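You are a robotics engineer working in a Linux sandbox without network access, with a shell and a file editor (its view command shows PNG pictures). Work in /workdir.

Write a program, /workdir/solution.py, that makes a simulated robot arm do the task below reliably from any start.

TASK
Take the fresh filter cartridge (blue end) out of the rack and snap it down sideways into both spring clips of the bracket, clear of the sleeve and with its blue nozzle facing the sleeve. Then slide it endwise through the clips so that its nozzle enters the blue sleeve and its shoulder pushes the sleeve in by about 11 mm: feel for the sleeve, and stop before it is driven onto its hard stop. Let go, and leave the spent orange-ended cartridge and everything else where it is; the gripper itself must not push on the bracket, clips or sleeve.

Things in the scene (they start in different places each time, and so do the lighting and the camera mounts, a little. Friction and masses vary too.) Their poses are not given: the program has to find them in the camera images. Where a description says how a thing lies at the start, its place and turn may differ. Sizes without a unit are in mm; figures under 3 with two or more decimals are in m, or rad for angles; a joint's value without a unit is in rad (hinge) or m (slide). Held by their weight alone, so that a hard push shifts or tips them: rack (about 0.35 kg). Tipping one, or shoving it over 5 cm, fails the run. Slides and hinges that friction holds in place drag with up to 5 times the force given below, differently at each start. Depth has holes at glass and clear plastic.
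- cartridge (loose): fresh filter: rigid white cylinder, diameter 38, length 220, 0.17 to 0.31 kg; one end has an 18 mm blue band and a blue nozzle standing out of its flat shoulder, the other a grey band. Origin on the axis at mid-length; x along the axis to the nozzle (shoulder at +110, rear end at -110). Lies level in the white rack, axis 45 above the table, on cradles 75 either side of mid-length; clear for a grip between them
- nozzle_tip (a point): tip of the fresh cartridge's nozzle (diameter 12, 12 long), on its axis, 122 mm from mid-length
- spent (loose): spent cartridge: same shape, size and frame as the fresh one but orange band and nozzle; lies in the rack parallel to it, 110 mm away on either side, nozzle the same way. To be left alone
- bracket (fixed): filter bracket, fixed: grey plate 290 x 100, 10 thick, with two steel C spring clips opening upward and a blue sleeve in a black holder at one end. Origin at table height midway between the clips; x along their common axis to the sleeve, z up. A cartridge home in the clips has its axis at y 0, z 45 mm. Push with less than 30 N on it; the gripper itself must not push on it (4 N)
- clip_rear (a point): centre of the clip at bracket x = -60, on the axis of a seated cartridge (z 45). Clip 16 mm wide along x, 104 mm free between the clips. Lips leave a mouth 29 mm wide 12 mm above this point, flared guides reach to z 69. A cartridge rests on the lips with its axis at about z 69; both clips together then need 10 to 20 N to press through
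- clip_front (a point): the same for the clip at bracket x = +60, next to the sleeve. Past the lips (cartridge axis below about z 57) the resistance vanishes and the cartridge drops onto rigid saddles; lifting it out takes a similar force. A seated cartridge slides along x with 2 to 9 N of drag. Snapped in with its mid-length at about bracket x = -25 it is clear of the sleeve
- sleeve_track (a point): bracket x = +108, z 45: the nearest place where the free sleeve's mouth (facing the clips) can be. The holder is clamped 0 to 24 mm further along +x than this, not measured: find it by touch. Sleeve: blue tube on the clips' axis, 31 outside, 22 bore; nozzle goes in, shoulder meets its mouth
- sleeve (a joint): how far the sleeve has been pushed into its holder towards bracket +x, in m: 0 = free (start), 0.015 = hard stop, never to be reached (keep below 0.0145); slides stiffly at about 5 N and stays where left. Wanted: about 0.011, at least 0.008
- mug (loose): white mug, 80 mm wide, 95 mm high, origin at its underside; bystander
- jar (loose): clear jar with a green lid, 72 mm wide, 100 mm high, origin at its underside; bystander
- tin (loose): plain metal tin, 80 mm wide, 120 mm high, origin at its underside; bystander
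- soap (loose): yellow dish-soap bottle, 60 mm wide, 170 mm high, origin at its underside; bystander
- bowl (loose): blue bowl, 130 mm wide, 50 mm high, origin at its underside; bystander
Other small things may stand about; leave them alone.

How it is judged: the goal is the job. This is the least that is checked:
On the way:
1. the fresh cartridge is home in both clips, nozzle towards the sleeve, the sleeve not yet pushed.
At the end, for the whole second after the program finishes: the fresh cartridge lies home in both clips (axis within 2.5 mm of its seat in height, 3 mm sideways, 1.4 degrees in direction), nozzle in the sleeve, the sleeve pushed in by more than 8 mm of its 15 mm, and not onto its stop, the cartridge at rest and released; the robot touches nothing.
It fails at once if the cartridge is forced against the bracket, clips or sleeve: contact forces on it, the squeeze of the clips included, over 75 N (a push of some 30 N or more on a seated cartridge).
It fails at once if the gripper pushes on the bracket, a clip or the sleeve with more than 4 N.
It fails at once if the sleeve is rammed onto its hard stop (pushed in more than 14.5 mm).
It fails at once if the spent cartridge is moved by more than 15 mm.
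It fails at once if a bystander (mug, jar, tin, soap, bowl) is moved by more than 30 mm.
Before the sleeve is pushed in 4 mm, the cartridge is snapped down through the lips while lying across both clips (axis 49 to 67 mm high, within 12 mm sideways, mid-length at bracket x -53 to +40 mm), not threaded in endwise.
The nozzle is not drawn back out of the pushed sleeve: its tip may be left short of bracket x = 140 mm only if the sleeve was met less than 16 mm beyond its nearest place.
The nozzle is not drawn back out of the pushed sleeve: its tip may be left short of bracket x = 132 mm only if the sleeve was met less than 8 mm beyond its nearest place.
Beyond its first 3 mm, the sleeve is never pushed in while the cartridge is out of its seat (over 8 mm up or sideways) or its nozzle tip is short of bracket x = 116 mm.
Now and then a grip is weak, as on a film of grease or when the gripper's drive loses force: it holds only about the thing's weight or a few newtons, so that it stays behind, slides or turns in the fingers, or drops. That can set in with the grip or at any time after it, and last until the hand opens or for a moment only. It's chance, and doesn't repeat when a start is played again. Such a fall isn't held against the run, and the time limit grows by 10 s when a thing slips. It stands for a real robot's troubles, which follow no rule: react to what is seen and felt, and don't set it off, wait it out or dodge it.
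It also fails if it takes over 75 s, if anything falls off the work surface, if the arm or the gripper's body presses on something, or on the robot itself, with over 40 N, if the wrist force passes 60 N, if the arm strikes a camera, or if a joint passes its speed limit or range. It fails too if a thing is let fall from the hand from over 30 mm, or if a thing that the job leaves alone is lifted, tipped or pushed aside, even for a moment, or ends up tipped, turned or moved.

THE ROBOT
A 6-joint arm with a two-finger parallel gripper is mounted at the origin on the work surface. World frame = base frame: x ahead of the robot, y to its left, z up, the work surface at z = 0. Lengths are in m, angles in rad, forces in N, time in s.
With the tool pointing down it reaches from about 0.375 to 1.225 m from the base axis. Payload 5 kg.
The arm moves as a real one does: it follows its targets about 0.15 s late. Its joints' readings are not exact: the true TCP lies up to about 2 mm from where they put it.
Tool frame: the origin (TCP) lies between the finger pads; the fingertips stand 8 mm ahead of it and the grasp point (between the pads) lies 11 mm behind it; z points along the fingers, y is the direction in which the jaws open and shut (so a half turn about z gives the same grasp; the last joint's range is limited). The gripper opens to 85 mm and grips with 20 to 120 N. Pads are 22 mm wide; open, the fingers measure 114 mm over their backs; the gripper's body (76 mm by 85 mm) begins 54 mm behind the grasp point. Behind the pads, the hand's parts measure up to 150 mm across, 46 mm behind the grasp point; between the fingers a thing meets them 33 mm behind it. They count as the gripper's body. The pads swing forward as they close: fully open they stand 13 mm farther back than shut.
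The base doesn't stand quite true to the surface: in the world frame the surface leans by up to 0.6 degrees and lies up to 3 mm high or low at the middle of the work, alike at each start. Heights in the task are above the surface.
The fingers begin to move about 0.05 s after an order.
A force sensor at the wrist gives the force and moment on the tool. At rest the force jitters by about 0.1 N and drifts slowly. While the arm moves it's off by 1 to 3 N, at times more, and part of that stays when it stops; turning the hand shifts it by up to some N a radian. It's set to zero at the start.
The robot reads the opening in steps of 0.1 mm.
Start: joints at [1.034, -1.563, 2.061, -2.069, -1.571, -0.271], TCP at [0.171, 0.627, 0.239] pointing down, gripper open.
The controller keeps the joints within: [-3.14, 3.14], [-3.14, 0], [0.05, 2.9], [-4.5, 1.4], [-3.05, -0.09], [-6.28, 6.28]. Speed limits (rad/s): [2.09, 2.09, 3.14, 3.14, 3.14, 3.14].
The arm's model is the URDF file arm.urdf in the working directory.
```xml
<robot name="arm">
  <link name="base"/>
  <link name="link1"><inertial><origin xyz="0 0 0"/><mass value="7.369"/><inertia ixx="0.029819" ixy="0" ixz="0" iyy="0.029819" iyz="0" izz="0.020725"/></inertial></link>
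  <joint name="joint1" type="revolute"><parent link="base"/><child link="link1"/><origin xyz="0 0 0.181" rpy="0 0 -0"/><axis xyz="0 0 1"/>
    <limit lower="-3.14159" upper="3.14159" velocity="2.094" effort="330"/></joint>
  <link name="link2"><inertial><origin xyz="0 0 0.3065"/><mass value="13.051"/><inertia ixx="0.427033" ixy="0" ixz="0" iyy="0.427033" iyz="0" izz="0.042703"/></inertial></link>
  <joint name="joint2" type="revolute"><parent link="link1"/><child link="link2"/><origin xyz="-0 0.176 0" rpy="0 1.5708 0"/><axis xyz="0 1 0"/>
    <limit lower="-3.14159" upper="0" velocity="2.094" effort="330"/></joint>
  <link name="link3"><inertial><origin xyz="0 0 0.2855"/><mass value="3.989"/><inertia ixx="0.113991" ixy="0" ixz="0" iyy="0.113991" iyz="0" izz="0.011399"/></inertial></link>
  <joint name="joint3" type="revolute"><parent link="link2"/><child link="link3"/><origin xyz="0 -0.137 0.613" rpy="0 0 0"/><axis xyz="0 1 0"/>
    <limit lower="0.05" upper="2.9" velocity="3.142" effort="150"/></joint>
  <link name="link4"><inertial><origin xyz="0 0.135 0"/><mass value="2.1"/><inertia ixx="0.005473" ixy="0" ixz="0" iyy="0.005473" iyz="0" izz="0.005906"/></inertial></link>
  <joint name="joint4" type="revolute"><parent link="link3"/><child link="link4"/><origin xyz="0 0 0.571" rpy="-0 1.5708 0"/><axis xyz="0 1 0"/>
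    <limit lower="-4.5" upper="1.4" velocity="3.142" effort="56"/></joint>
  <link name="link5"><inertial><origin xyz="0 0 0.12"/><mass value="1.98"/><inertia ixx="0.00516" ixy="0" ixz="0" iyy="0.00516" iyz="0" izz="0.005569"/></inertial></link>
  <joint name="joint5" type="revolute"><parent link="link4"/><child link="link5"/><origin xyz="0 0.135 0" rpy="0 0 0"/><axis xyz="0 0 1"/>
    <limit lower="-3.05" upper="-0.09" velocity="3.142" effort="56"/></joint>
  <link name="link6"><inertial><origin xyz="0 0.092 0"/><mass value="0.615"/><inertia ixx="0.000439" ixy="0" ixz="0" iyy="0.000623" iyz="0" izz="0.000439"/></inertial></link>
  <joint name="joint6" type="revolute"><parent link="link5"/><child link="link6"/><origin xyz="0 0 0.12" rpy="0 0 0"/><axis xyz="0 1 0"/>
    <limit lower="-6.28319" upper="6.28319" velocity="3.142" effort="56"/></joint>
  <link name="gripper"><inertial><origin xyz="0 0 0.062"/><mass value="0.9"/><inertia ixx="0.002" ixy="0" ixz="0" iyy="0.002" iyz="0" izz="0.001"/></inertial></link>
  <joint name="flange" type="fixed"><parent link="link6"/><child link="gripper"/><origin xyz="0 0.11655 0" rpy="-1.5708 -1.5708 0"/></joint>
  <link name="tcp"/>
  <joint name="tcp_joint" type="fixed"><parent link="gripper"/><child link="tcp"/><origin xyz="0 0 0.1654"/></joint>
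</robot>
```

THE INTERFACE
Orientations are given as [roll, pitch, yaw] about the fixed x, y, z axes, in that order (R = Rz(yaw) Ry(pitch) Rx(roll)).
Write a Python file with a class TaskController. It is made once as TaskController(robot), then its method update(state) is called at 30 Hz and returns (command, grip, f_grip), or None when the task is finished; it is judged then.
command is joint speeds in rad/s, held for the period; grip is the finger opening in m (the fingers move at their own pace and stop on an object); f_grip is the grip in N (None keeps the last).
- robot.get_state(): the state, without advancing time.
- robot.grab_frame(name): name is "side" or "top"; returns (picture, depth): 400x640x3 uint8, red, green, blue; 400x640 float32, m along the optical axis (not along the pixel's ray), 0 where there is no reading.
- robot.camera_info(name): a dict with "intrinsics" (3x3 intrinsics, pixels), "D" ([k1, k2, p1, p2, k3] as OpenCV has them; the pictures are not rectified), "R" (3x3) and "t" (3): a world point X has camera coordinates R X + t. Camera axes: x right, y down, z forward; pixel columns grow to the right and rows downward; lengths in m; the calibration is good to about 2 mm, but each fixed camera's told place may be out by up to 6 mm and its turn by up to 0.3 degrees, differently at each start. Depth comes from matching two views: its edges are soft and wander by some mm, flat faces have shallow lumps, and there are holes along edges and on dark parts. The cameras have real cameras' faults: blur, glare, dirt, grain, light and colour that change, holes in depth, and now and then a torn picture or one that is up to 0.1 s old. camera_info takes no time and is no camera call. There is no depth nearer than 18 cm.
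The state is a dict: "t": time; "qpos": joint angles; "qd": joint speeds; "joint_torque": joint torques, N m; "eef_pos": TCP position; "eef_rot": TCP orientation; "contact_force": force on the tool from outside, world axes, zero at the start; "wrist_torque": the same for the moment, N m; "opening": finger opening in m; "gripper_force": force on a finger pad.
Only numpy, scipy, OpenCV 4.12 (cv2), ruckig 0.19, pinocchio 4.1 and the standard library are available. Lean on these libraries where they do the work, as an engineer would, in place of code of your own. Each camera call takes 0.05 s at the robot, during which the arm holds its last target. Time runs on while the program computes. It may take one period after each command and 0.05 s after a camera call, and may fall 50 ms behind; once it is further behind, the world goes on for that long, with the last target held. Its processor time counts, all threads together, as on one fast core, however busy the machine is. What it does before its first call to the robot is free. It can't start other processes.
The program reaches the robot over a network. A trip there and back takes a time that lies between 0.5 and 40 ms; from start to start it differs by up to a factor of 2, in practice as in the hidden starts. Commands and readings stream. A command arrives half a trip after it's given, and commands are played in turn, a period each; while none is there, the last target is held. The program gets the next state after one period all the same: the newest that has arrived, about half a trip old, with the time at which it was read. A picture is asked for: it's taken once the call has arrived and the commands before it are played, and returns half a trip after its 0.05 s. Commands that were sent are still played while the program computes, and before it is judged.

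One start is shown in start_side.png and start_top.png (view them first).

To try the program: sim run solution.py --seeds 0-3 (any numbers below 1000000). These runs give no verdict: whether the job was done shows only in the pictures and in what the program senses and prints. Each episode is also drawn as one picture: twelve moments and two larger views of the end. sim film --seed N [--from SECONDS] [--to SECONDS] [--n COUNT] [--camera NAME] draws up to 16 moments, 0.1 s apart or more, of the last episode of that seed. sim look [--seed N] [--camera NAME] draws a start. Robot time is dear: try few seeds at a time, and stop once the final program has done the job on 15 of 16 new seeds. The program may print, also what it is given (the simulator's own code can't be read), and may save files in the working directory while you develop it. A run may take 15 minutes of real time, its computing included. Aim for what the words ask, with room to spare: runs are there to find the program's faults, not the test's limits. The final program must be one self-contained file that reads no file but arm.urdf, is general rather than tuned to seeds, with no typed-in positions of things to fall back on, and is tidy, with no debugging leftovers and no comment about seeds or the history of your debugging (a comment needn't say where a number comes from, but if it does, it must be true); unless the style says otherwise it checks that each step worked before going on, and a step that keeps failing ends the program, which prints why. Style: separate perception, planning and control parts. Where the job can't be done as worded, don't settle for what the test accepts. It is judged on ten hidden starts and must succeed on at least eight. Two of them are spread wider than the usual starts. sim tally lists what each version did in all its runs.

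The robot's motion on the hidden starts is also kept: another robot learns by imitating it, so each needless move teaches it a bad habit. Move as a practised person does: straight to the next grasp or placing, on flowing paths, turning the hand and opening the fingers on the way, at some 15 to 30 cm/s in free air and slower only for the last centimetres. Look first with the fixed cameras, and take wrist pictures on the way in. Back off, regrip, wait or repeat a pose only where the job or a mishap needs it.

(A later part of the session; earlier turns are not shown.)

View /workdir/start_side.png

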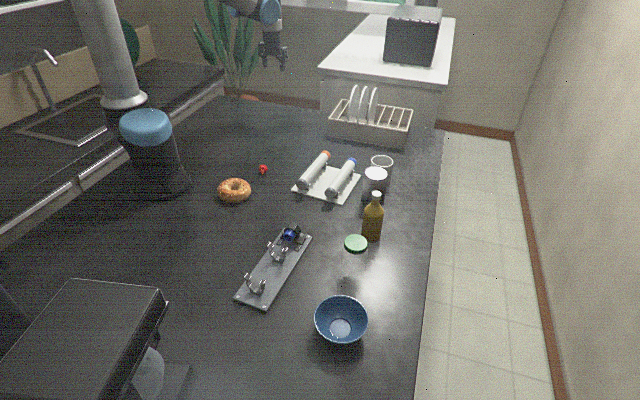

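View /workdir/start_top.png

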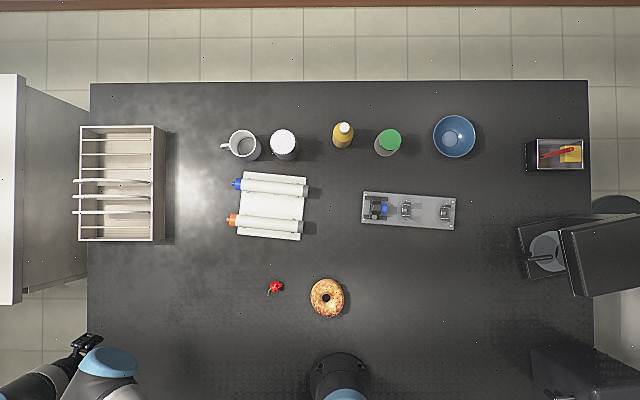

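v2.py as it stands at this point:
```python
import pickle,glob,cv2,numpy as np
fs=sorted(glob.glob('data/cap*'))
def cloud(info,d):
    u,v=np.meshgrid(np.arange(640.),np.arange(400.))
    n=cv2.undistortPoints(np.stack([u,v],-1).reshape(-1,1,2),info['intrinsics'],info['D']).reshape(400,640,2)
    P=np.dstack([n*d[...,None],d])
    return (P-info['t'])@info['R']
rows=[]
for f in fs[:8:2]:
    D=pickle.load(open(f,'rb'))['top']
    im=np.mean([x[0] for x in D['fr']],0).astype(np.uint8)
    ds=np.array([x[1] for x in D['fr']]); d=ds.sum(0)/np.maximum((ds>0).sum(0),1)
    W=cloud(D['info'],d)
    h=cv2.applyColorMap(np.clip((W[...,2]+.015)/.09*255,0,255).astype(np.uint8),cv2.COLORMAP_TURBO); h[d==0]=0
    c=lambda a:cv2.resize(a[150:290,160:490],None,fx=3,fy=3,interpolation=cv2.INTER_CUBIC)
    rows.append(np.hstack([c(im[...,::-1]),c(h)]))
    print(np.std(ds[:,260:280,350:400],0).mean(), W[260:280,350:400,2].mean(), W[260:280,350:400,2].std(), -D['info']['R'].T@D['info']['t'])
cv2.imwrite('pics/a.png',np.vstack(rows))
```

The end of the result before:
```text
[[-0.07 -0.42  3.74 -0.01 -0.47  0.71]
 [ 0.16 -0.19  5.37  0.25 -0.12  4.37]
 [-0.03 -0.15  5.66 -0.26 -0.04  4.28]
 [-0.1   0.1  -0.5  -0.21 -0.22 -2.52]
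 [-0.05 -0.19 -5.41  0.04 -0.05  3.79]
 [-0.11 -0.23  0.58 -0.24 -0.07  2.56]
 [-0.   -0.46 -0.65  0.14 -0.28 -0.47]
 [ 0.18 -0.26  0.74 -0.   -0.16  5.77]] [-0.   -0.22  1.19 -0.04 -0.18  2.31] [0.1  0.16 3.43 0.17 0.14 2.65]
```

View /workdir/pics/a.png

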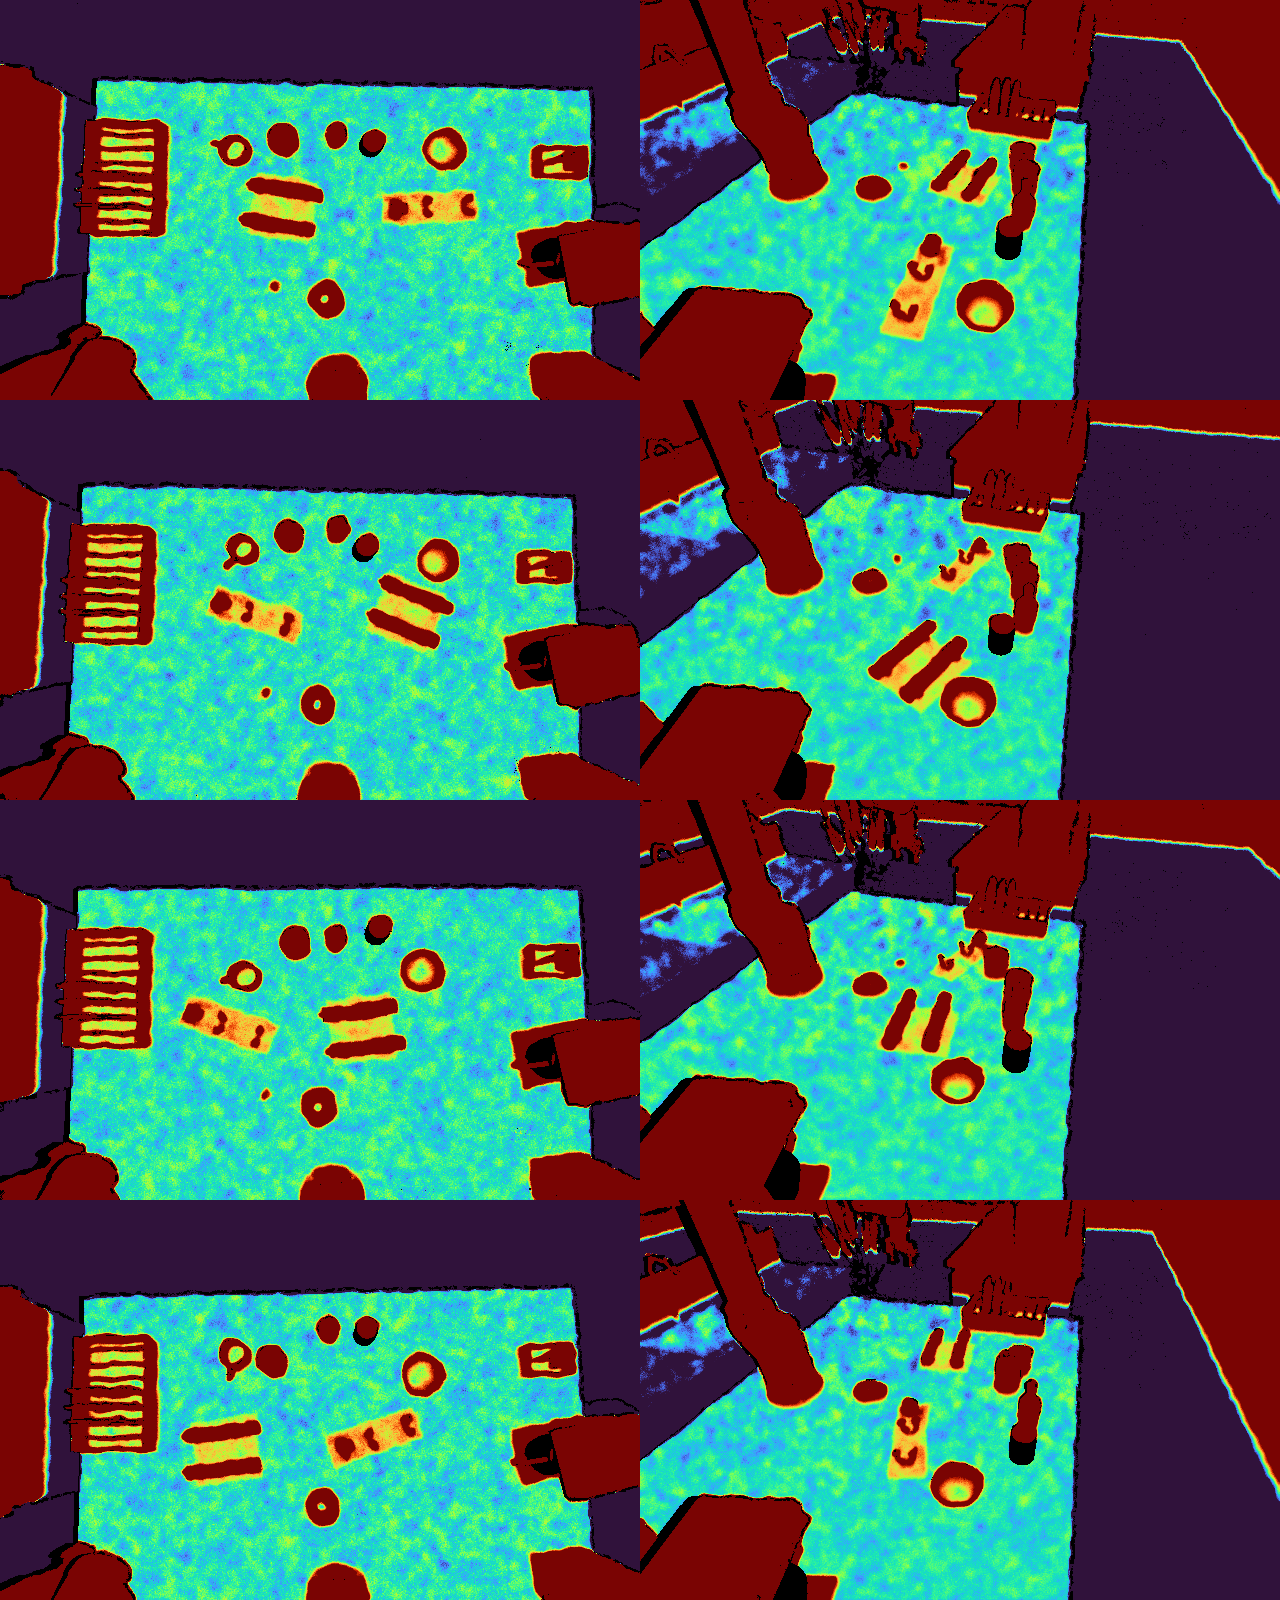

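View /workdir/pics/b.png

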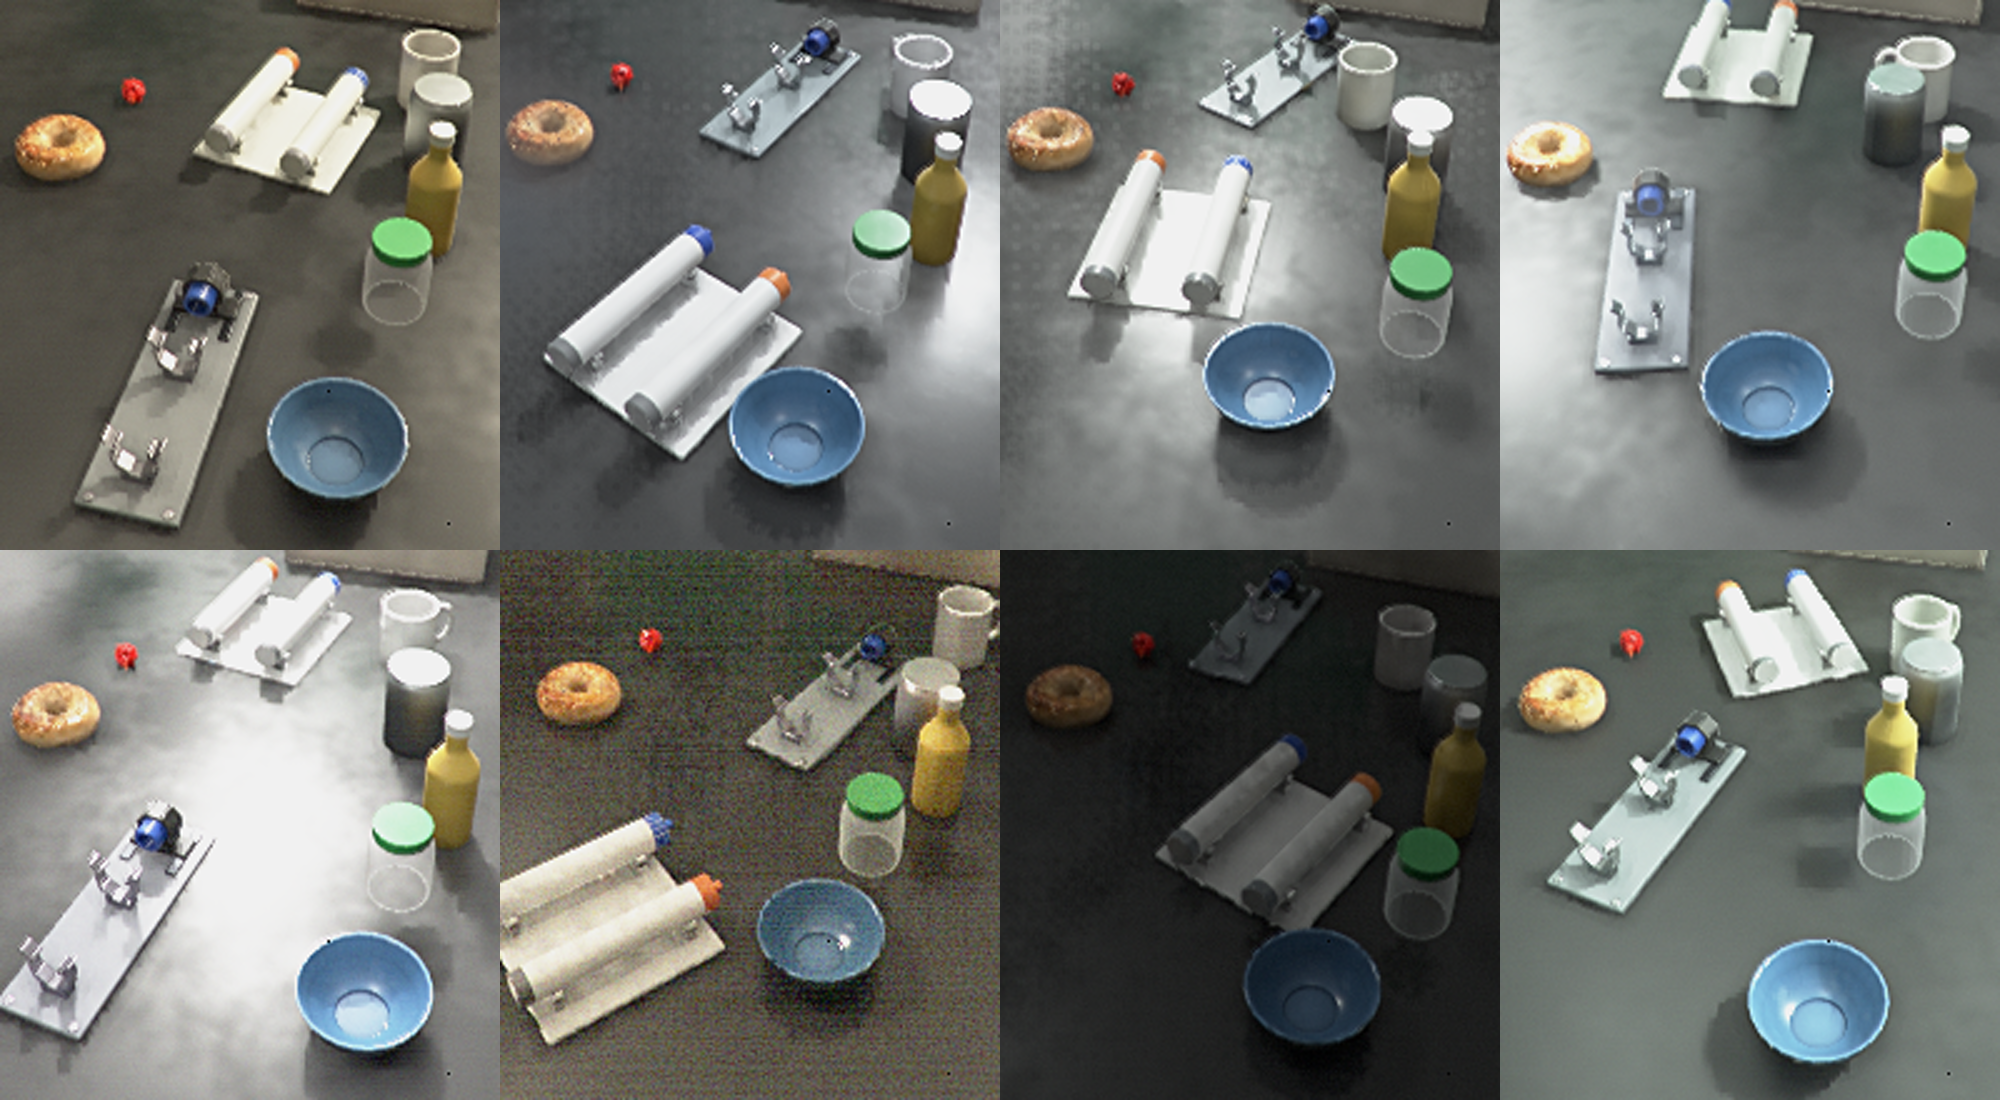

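```bash
cd /workdir; cat > p_head.py <<'E'
"""Fit a fresh filter cartridge into its bracket: pick, snap into the clips, slide into the sleeve.

Perception: the top camera's depth finds things, colour edges sharpen their poses.
Planning:   blended Cartesian moves that clear whatever the height map shows.
Control:    streams joint speeds; contacts are made under wrist-force feedback.
Task:       the steps of the job, each one checked, with recovery from a slipping grip.
"""
from collections import deque
from dataclasses import dataclass, replace

import cv2
import numpy as np
import pinocchio as pin
import ruckig
from scipy import ndimage, optimize

cv2.setNumThreads(1)

MM = 1e-3
DT = 1 / 30

# Cartridge, in its own frame (x towards the nozzle).
RADIUS = 19 * MM
SHOULDER = 110 * MM
BAND_EDGE = 92 * MM             # where the white body meets the coloured band
NOZZLE_TIP = 122 * MM

# Bracket, in its own frame (x towards the sleeve).
PLATE_LENGTH, PLATE_WIDTH, PLATE_TOP = 290 * MM, 100 * MM, 10 * MM
PLATE_CENTRE = 60 * MM          # measured in the camera images
CLIP_X = 60 * MM
SEAT_Z = 45 * MM
LIPS_Z = 69 * MM                # axis height of a cartridge resting on the lips
SNAP_X = -25 * MM
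MOUTH_NEAR, MOUTH_FAR = 108 * MM, 132 * MM
SLEEVE_RADIUS = 15.5 * MM
SLEEVE_PUSH = 11 * MM


class Failure(Exception):
    """The job cannot go on; the message says why."""


def wrap(angle, period=2 * np.pi):
    return (angle + period / 2) % period - period / 2


@dataclass(frozen=True)
class Frame:
    """A pose without roll; z is the height above the work surface."""
    origin: np.ndarray
    yaw: float
    pitch: float = 0.0

    @property
    def axes(self):
        return pin.rpy.rpyToMatrix(0.0, self.pitch, self.yaw)

    def point(self, x=0.0, y=0.0, z=0.0):
        return self.origin + np.stack(np.broadcast_arrays(x, y, z), axis=-1) @ self.axes.T

    def local(self, points):
        return (points - self.origin) @ self.axes

    def shifted(self, offset):
        return replace(self, origin=self.origin + offset)


E
cat > p_perc.py <<'E'
# ------------------------------------------------------------------------------------------------
# Perception
# ------------------------------------------------------------------------------------------------

MAP_CORNER = np.array([0.05, -0.80])    # the mapped part of the surface in front of the robot
MAP_CELL = 5 * MM
MAP_SHAPE = (210, 320)


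def peak_position(positions, values):
    """Position of the maximum of evenly spaced samples, refined with a parabola."""
    i = int(np.clip(np.argmax(values), 1, len(values) - 2))
    before, at, after = values[i - 1:i + 2]
    bend = before - 2 * at + after
    step = np.clip(0.5 * (before - after) / bend, -1, 1) if bend < 0 else 0.0
    return positions[i] + step * (positions[1] - positions[0])


def blueness(rgb):
    """Positive for blue, negative for orange, about zero for white and grey."""
    return (rgb[..., 2] - rgb[..., 0]) / (rgb[..., 2] + rgb[..., 0] + 20)


class Camera:
    """A fixed camera, and the work surface as that camera sees it."""

    def __init__(self, robot, name):
        self.robot, self.name = robot, name
        info = robot.camera_info(name)
        self.K, self.D, self.R, self.t = (np.asarray(info[k], float) for k in ("intrinsics", "D", "R", "t"))
        self.centre = -self.R.T @ self.t
        self.plane = None               # surface z = plane . (x, y, 1)
        self.offset = np.zeros(3)       # correction for the error in the camera's told pose

    def look(self, count):
        return View(self, [self.robot.grab_frame(self.name) for _ in range(count)])

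    def unproject(self, depth, stride):
        """Points of a depth picture, with z as the height above the surface."""
        v, u = (stride * index for index in np.nonzero(depth[::stride, ::stride]))
        pixels = np.stack([u, v], axis=-1).astype(np.float32)[:, None]
        rays = cv2.undistortPoints(pixels, self.K, self.D)[:, 0]
        points = (np.c_[rays, np.ones(len(rays))] * depth[v, u, None] - self.t) @ self.R
        if self.plane is None:
            self.plane = self._fit_surface(points)
        points[:, 2] -= points[:, :2] @ self.plane[:2] + self.plane[2]
        return points + self.offset

    def project(self, points):
        world = points - self.offset
        world[..., 2] += world[..., :2] @ self.plane[:2] + self.plane[2]
        seen = world @ self.R.T + self.t
        x, y = seen[..., 0] / seen[..., 2], seen[..., 1] / seen[..., 2]
        k1, k2, p1, p2, k3 = self.D
        r2 = x * x + y * y
        radial = 1 + r2 * (k1 + r2 * (k2 + r2 * k3))
        u = self.K[0, 0] * (x * radial + 2 * p1 * x * y + p2 * (r2 + 2 * x * x)) + self.K[0, 2]
        v = self.K[1, 1] * (y * radial + 2 * p2 * x * y + p1 * (r2 + 2 * y * y)) + self.K[1, 2]
        return u.astype(np.float32), v.astype(np.float32)

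    @staticmethod
    def _fit_surface(points):
        near = points[(np.abs(points - [0.55, 0, 0]) < [0.4, 0.6, 0.03]).all(axis=1)][::5]
        if len(near) < 200:
            raise Failure("the work surface is not in view")
        design = np.c_[near[:, :2], np.ones(len(near))]
        plane = np.array([0, 0, np.median(near[:, 2])])
        for tolerance in (10 * MM, 6 * MM, 4 * MM, 4 * MM):
            on = np.abs(design @ plane - near[:, 2]) < tolerance
            plane = np.linalg.lstsq(design[on], near[on, 2], rcond=None)[0]
        return plane


class View:
    """Pictures of a still scene, merged to suppress grain and torn frames."""

    def __init__(self, camera, frames):
        self.camera = camera
        self.rgb = self._merge([picture.astype(np.float32) for picture, _ in frames])
        self.depth = self._merge([depth for _, depth in frames])

    @staticmethod
    def _merge(images):
        """One picture as it is, or the median of three."""
        if len(images) == 1:
            return images[0]
        a, b, c = images
        return np.maximum(np.minimum(a, b), np.minimum(np.maximum(a, b), c))

    def points(self, stride=1):
        return self.camera.unproject(self.depth, stride)

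    def colour(self, grid):
        """Colours seen at a two-dimensional grid of points."""
        return cv2.remap(self.rgb, *self.camera.project(grid), cv2.INTER_LINEAR, borderMode=cv2.BORDER_REPLICATE)

    def around_axis(self, frame, xs, radius):
        """Colour along a cylinder on the frame's x axis, averaged over the side facing the camera."""
        _, y, z = frame.local(self.camera.centre)
        angles = np.arctan2(y, z) + np.linspace(-0.6, 0.6, 9)[:, None]
        return self.colour(frame.point(xs, radius * np.sin(angles), radius * np.cos(angles))).mean(axis=0)


class HeightMap:
    """The highest point above each cell of the work surface."""

    def __init__(self, points):
        cells = np.rint((points[:, :2] - MAP_CORNER) / MAP_CELL).astype(int)
        keep = ((cells >= 0) & (cells < MAP_SHAPE)).all(axis=1) & (points[:, 2] > -0.03)
        self.points = points[keep]
        grid = np.full(MAP_SHAPE, -1.0)
        np.maximum.at(grid, tuple(cells[keep].T), self.points[:, 2])
        self.grid = np.maximum(grid, 0).astype(np.float32)

    def matches(self, image, template, angles, count):
        """Best placings of template(x, y) -> (values, weights), as (rms error, Frame), best first."""
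        x, y = (np.mgrid[:61, :61] - 30) * MAP_CELL
        errors, squared = [], image * image
        for angle in angles:
            c, s = np.cos(angle), np.sin(angle)
            values, weights = template(c * x + s * y, c * y - s * x)
            weights = weights / weights.sum()
            errors.append(cv2.filter2D(squared, -1, weights) - 2 * cv2.filter2D(image, -1, weights * values)
                          + (weights * values ** 2).sum())
        best, turn = np.min(errors, axis=0), np.argmin(errors, axis=0)
        cells = np.argwhere(best == ndimage.minimum_filter(best, size=11))
        cells = cells[np.argsort(best[tuple(cells.T)])[:count]]
        return [(np.sqrt(max(best[i, j], 0)), Frame(np.r_[MAP_CORNER + MAP_CELL * np.array([i, j]), 0], angles[turn[i, j]]))
                for i, j in cells]


def bracket_template(x, y):
    """Heights of the bracket about its plate's centre, as a share of 40 mm."""
    plate = (np.abs(x) < PLATE_LENGTH / 2) & (np.abs(y) < PLATE_WIDTH / 2)
    rim = (np.abs(x) < PLATE_LENGTH / 2 + 5 * MM) & (np.abs(y) < PLATE_WIDTH / 2 + 15 * MM)
    x = x + PLATE_CENTRE
    clips = (np.abs(np.abs(x) - CLIP_X) < 10 * MM) & (np.abs(y) < 28 * MM)
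    holder = (np.abs(x - 150 * MM) < 20 * MM) & (np.abs(y) < 18 * MM)
    unsure = (x > 100 * MM) & (x < 195 * MM) & (np.abs(y) < 35 * MM) & ~holder
    return np.where(clips | holder, 1.0, plate * 0.25), 1.0 * (rim & ~unsure)


def bar_template(x, y):
    """A cartridge in a map of narrow raised things: a bar with nothing at its sides."""
    bar = (np.abs(x) < SHOULDER) & (np.abs(y) < 11 * MM)
    sides = (np.abs(x) < SHOULDER) & (np.abs(np.abs(y) - 34 * MM) < 5 * MM)
    return 1.0 * bar, bar + 0.5 * sides


def fit_plate(view, bracket, turns):
    """Move the bracket's pose so that the plate's outline lies on the picture's edges."""
    reach = 22
    half_x, half_y = round(PLATE_LENGTH / 2 / MM), round(PLATE_WIDTH / 2 / MM)
    x, y = np.mgrid[-180:180, -90:90] + 0.5
    patch = view.colour(bracket.point(PLATE_CENTRE + x * MM, y * MM, PLATE_TOP)).mean(axis=2)
    patch = cv2.GaussianBlur(np.log(patch + 15), (0, 0), 1.2)
    shifts = np.arange(-reach, reach + 1)

    def edge_pair(strips, pieces, half):
        profile = strips.reshape(pieces, -1, strips.shape[1]).mean(axis=1)
        edges = np.sqrt(np.abs(np.diff(profile, axis=1))).mean(axis=0)
        middle = strips.shape[1] // 2 - 1
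        return edges[middle - half + shifts] * edges[middle + half + shifts]

    def scores(turn):
        warp = cv2.getRotationMatrix2D((89.5, 179.5), -np.degrees(turn), 1)
        turned = cv2.warpAffine(patch, warp, patch.shape[::-1], borderMode=cv2.BORDER_REPLICATE)
        return edge_pair(turned[:, 50:130].T, 2, half_x), edge_pair(turned[45:315], 6, half_y)

    turn = peak_position(turns, np.array([scores(turn)[1].max() for turn in turns]))
    along, across = scores(turn)
    contrast = min(along.max() / np.median(along), across.max() / np.median(across))
    plate = Frame(bracket.point(PLATE_CENTRE), bracket.yaw + turn)
    origin = plate.point(peak_position(shifts, along) * MM - PLATE_CENTRE, peak_position(shifts, across) * MM)
    return Frame(origin, plate.yaw), contrast


def find_bracket(view, heights):
    image = np.minimum(heights.grid / (40 * MM), 1)
    error, plate = heights.matches(image, bracket_template, np.radians(np.arange(0, 360, 10)), 1)[0]
    bracket, _ = fit_plate(view, Frame(plate.point(-PLATE_CENTRE), plate.yaw), np.radians(np.arange(-9, 10, 1.0)))
    bracket, contrast = fit_plate(view, bracket, np.radians(np.arange(-1, 1.1, 0.25)))
    DBG.append(('br', error, contrast))
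    if error > 0.3 or contrast < 1.8:
        raise Failure("the bracket is not in view")
    return bracket


def find_mouth(view, bracket):
    """Bracket x of the sleeve's mouth, to a few millimetres."""
    xs = np.arange(MOUTH_NEAR - 10 * MM, MOUTH_FAR + 10 * MM, MM)
    blue = blueness(view.colour(bracket.point(xs, np.linspace(-8, 8, 9)[:, None] * MM, SEAT_Z + 14 * MM)).mean(axis=0))
    return peak_position(xs, ndimage.gaussian_filter1d(blue, 2, order=1, mode="nearest"))


def fit_cylinder(points, guess):
    """Pose of a cartridge's body in the depth points near a level guess, or None."""
    local = guess.local(points)
    points = points[(np.abs(local[:, 0]) < 0.17) & (np.abs(local[:, 1]) < 0.05)]
    local = guess.local(points)
    crest = local[(np.abs(local[:, 0]) < 0.085) & (np.abs(local[:, 1]) < 8 * MM)]
    if len(crest) < 60:
        return None
    slope, top = np.polyfit(crest[:, 0], crest[:, 2], 1)
    frame = Frame(guess.point(z=top - RADIUS), guess.yaw, -np.arctan(slope))
    for _ in range(2):
        local = frame.local(points)
        skin = local[(np.abs(np.hypot(local[:, 1], local[:, 2]) - RADIUS) < 10 * MM) & (local[:, 2] > 2 * MM)]
        x, y, z = skin[np.abs(skin[:, 0]) < 0.1].T
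        if len(x) < 150:
            return None
        fit = optimize.least_squares(lambda p: np.hypot(y - p[0] - p[1] * x, z - p[2] - p[3] * x) - RADIUS,
                                     np.zeros(4), loss="soft_l1", f_scale=2 * MM, max_nfev=8)
        dy, turn, dz, rise = fit.x
        frame = Frame(frame.point(np.percentile(skin[:, 0], [3, 97]).mean(), dy, dz), frame.yaw + turn, frame.pitch - rise)
    return frame if np.median(np.abs(fit.fun)) < 3 * MM else None


def band_colour(view, frame):
    """Blueness of the band at the frame's +x end, against the white body."""
    tint = blueness(view.around_axis(frame, np.array([40, 50, 60, 70, 97, 100, 103, 106]) * MM, RADIUS))
    return tint[4:].mean() - tint[:4].mean()


def slide_to_band(view, frame):
    """Move a cartridge's pose along its axis onto the edge of its blue band."""
    xs = BAND_EDGE + np.arange(-14, 15) * MM
    red = view.around_axis(frame, xs, RADIUS)[:, 0]
    edge = peak_position(xs, -ndimage.gaussian_filter1d(red, 2, order=1, mode="nearest"))
    return replace(frame, origin=frame.point(edge - BAND_EDGE))


def find_cartridge(view, heights):
    """Pose of the blue-ended cartridge, wherever it lies."""
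    disc = cv2.getStructuringElement(cv2.MORPH_ELLIPSE, (13, 13))
    narrow = np.minimum(cv2.morphologyEx(heights.grid, cv2.MORPH_TOPHAT, disc) / (22 * MM), 1) * (heights.grid < 0.13)
    found = []
    for error, guess in heights.matches(narrow, bar_template, np.radians(np.arange(0, 180, 7.5)), 8):
        body = fit_cylinder(heights.points, guess) if error < 0.5 else None
        if body is not None:
            ends = [body, Frame(body.origin, body.yaw + np.pi, -body.pitch)]
            tints = [band_colour(view, end) for end in ends]
            DBG.append(('bar', error, tints, body.origin, np.degrees([body.yaw, body.pitch])))
            if min(tints) > -0.12 and max(tints) > 0.06:
                found.append((max(tints) - error, ends[np.argmax(tints)]))
    if not found:
        raise Failure("the fresh cartridge is not in view")
    return slide_to_band(view, max(found, key=lambda entry: entry[0])[1])


E
cat > t1.py <<'E'
import pickle,glob,time,sys
DBG=[]
exec(open('p_head.py').read()+open('p_perc.py').read())
np.set_printoptions(precision=3,suppress=True,legacy='1.25')
class Rb:
    def __init__(s,f): s.d=pickle.load(open(f,'rb'));s.i=0
    def camera_info(s,n): return s.d[n]['info']
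    def grab_frame(s,n): s.i+=1; return s.d[n]['fr'][s.i%4]
ims=[];hs=[]
for f in sorted(glob.glob('data/cap*')):
    r=Rb(f);DBG.clear();t0=time.process_time()
    top,side=Camera(r,'top'),Camera(r,'side')
    v=top.look(3);H=HeightMap(v.points());t1=time.process_time()
    b=find_bracket(v,H);t2=time.process_time();c=find_cartridge(v,H);t3=time.process_time()
    m=find_mouth(v,b)
    s=side.look(3);s.points(3);b2,con=fit_plate(s,b,np.radians(np.arange(-1.5,1.6,.5)));t4=time.process_time()
    print(f,np.diff([t0,t1,t2,t3,t4]),'mouth %.1f'%(m*1e3),'side',(b2.origin-b.origin)*1e3,np.degrees(b2.yaw-b.yaw).round(2),round(con,1),'c',c.origin)
    for d in DBG: print('   ',*[np.array(x) for x in d])
    x,y=np.meshgrid(np.arange(-110,230)*MM,np.arange(-65,65)*MM)
    row=[]
    for vv,bb,z in((v,b,.01),(s,b2,.01),(v,b,.059)):
        p=cv2.resize(vv.colour(bb.point(x,y,z)),None,fx=1.5,fy=1.5)
        q=lambda a,b:(int((a+110)*1.5),int((b+65)*1.5))
        if z<.02: cv2.rectangle(p,q(-85,-50),q(205,50),(255,0,0))
        else:
            for a in(-60,60,m*1e3): cv2.line(p,q(a,-40),q(a,40),(255,0,0))
        row.append(p)
    p=cv2.resize(v.colour(c.point(x-.06,y,.01)),None,fx=1.5,fy=1.5);cv2.rectangle(p,q(-50,-19),q(152,19),(255,0,0));row.append(p)
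    ims.append(np.hstack(row))
    L=b.local(H.points);k=(L[:,2]>.035)&(abs(L[:,1])<.04)
    print('    clips',[L[k&(abs(L[:,0]-a)<.025)].mean(0)*1e3 for a in(-.06,.06)])
cv2.imwrite('pics/a.png',np.vstack(ims[-8:])[...,::-1])
E
python3 t1.py
```

View /workdir/pics/a.png

```text
data/cap000_921.pkl [0.221 0.635 0.427 0.059] mouth 138.3 side [3.334 1.167 0.   ] -0.02 4.1 c [0.599 0.167 0.044]
    br 0.19432635265598316 14.129383
    bar 0.0863434265418465 [-0.332 -0.017] [0.491 0.186 0.043] [82.121  0.188]
    bar 0.09325637810712267 [ 0.197 -0.014] [0.599 0.167 0.044] [82.92   1.061]
    bar 0.47215677868847455 [-0.008  0.061] [0.638 0.745 0.045] [-0.749  4.709]
    bar 0.47313884431935394 [-0.019 -0.028] [0.666 0.744 0.042] [0.278 3.473]
    bar 0.48746872791134654 [-0.003  0.007] [0.601 0.563 0.053] [0.838 1.51 ]
    bar 0.4937093738722026 [-0.027  0.011] [0.595 0.745 0.037] [-0.789  0.03 ]
    bar 0.49836581406965447 [-0.006 -0.007] [0.653 0.564 0.058] [0.618 1.341]
    clips [array([-49.842,  -1.206,  46.006]), array([72.683, -4.19 , 45.953])]
data/cap001_920.pkl [0.301 0.635 0.426 0.048] mouth 134.4 side [-0.471 -7.233  0.   ] 0.18 4.2 c [ 0.509 -0.217  0.044]
    br 0.16219720819829486 14.686353
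    bar 0.08353331842716283 [ 0.416 -0.003] [ 0.509 -0.217  0.044] [68.007 -0.38 ]
    bar 0.12770639148860632 [-0.387 -0.005] [ 0.613 -0.256  0.044] [69.045  0.65 ]
    bar 0.45826058409024634 [-0.026  0.065] [0.643 0.747 0.051] [0.925 7.906]
    bar 0.4682627825225561 [-0.005 -0.019] [0.634 0.568 0.051] [0.433 1.651]
    clips [array([-43.421,   3.403,  47.776]), array([77.145,  3.735, 46.906])]
data/cap002_917.pkl [0.26  0.612 0.488 0.065] mouth 131.9 side [-5.751 -5.691  0.   ] 0.12 4.1 c [ 0.556 -0.081  0.045]
    br 0.16645116729194237 14.455835
    bar 0.08541513263007365 [-0.402  0.015] [ 0.451 -0.102  0.044] [96.276  0.905]
    bar 0.08807363750569773 [0.179 0.012] [ 0.556 -0.08   0.045] [96.52   0.724]
    bar 0.47131325299044596 [-0.008 -0.007] [0.666 0.568 0.052] [-0.203 -0.005]
    clips [array([-43.18 ,   3.763,  47.171]), array([76.07 ,  5.464, 46.228])]
data/cap003_923.pkl [0.236 0.617 0.412 0.051] mouth 131.5 side [ 4.805 -9.512  0.   ] -0.04 4.4 c [0.384 0.345 0.043]
    br 0.16868454706823954 20.770504
    bar 0.09238466023693243 [0.306 0.033] [0.384 0.344 0.043] [95.778  1.179]
    bar 0.1311508548495343 [-0.295  0.055] [0.495 0.346 0.042] [95.067 -0.706]
    clips [array([-46.572,  -2.539,  47.783]), array([71.41 ,  4.616, 45.922])]
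data/cap004_2537.pkl [0.234 0.612 0.405 0.064] mouth 133.8 side [ 0.591 -2.595  0.   ] 0.36 4.1 c [0.537 0.313 0.044]
    br 0.16182695902458027 18.394846
    bar 0.10092763942178085 [-0.116  0.037] [0.431 0.336 0.044] [78.104  0.463]
    bar 0.10499075577385453 [0.124 0.045] [0.537 0.31  0.044] [77.978 -0.294]
    bar 0.45157646199099066 [ 0.003 -0.004] [0.671 0.749 0.039] [1.719 5.635]
    bar 0.48775097636096965 [ 0.003 -0.004] [0.655 0.57  0.056] [-2.066  2.417]
    clips [array([-49.342,   2.222,  47.898]), array([69.967,  1.631, 47.031])]
data/cap005_2534.pkl [0.248 0.613 0.484 0.063] mouth 139.9 side [ 0.496 -6.36   0.   ] 0.64 4.9 c [ 0.427 -0.272  0.044]
    br 0.15843610154590435 18.410662
    bar 0.12239659480696616 [0.238 0.003] [ 0.428 -0.27   0.044] [53.5    0.002]
    bar 0.17224986005241766 [-0.328  0.001] [ 0.512 -0.338  0.043] [53.006  0.728]
    bar 0.4775275614337267 [-0.004 -0.001] [0.657 0.567 0.053] [-0.062 -1.226]
    bar 0.48452047281822386 [0.007 0.006] [0.601 0.567 0.052] [ 0.906 -2.886]
    clips [array([-44.141,   0.409,  46.01 ]), array([76.48, -0.51, 45.49])]
data/cap006_2540.pkl [0.248 0.619 0.416 0.066] mouth 122.6 side [5.411 2.158 0.   ] -0.12 2.0 c [ 0.564 -0.095  0.044]
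    br 0.1961417545696978 11.126759
    bar 0.08813045026082149 [0.315 0.016] [ 0.564 -0.094  0.044] [73.056  0.199]
    bar 0.09308043060923162 [-0.319  0.014] [ 0.667 -0.138  0.044] [73.492 -0.205]
    bar 0.46638826589788773 [ 0.008 -0.003] [0.578 0.567 0.054] [-0.086  0.079]
    bar 0.4752412029446052 [0.022 0.014] [0.647 0.747 0.047] [-0.496  3.305]
    clips [array([-43.864,   4.069,  48.164]), array([77.811,  4.687, 47.074])]
data/cap007_2543.pkl [0.25  0.63  0.453 0.063] mouth 140.5 side [0.132 0.278 0.   ] -0.02 5.0 c [0.566 0.281 0.043]
    br 0.1498403792297564 15.505783
    bar 0.11478180254763042 [-0.407 -0.   ] [0.472 0.222 0.043] [123.286  -0.641]
    bar 0.1818430617618078 [0.295 0.001] [0.565 0.282 0.043] [123.172   0.138]
    bar 0.48572872339757467 [0.005 0.012] [0.584 0.565 0.052] [-0.117  7.199]
    bar 0.4868687892442831 [-0.011 -0.02 ] [0.662 0.744 0.049] [-0.366  3.657]
    bar 0.4868687892442831 [-0.01  -0.022] [0.663 0.745 0.048] [-0.789  3.298]
    bar 0.4871600723061415 [-0.004  0.   ] [0.649 0.565 0.049] [-0.434 -0.291]
    clips [array([-47.37 ,  -5.46 ,  45.888]), array([73.386,  0.618, 45.762])]
[ WARN:0@7.071] global loadsave.cpp:1063 imwrite_ Unsupported depth image for selected encoder is fallbacked to CV_8U.
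```

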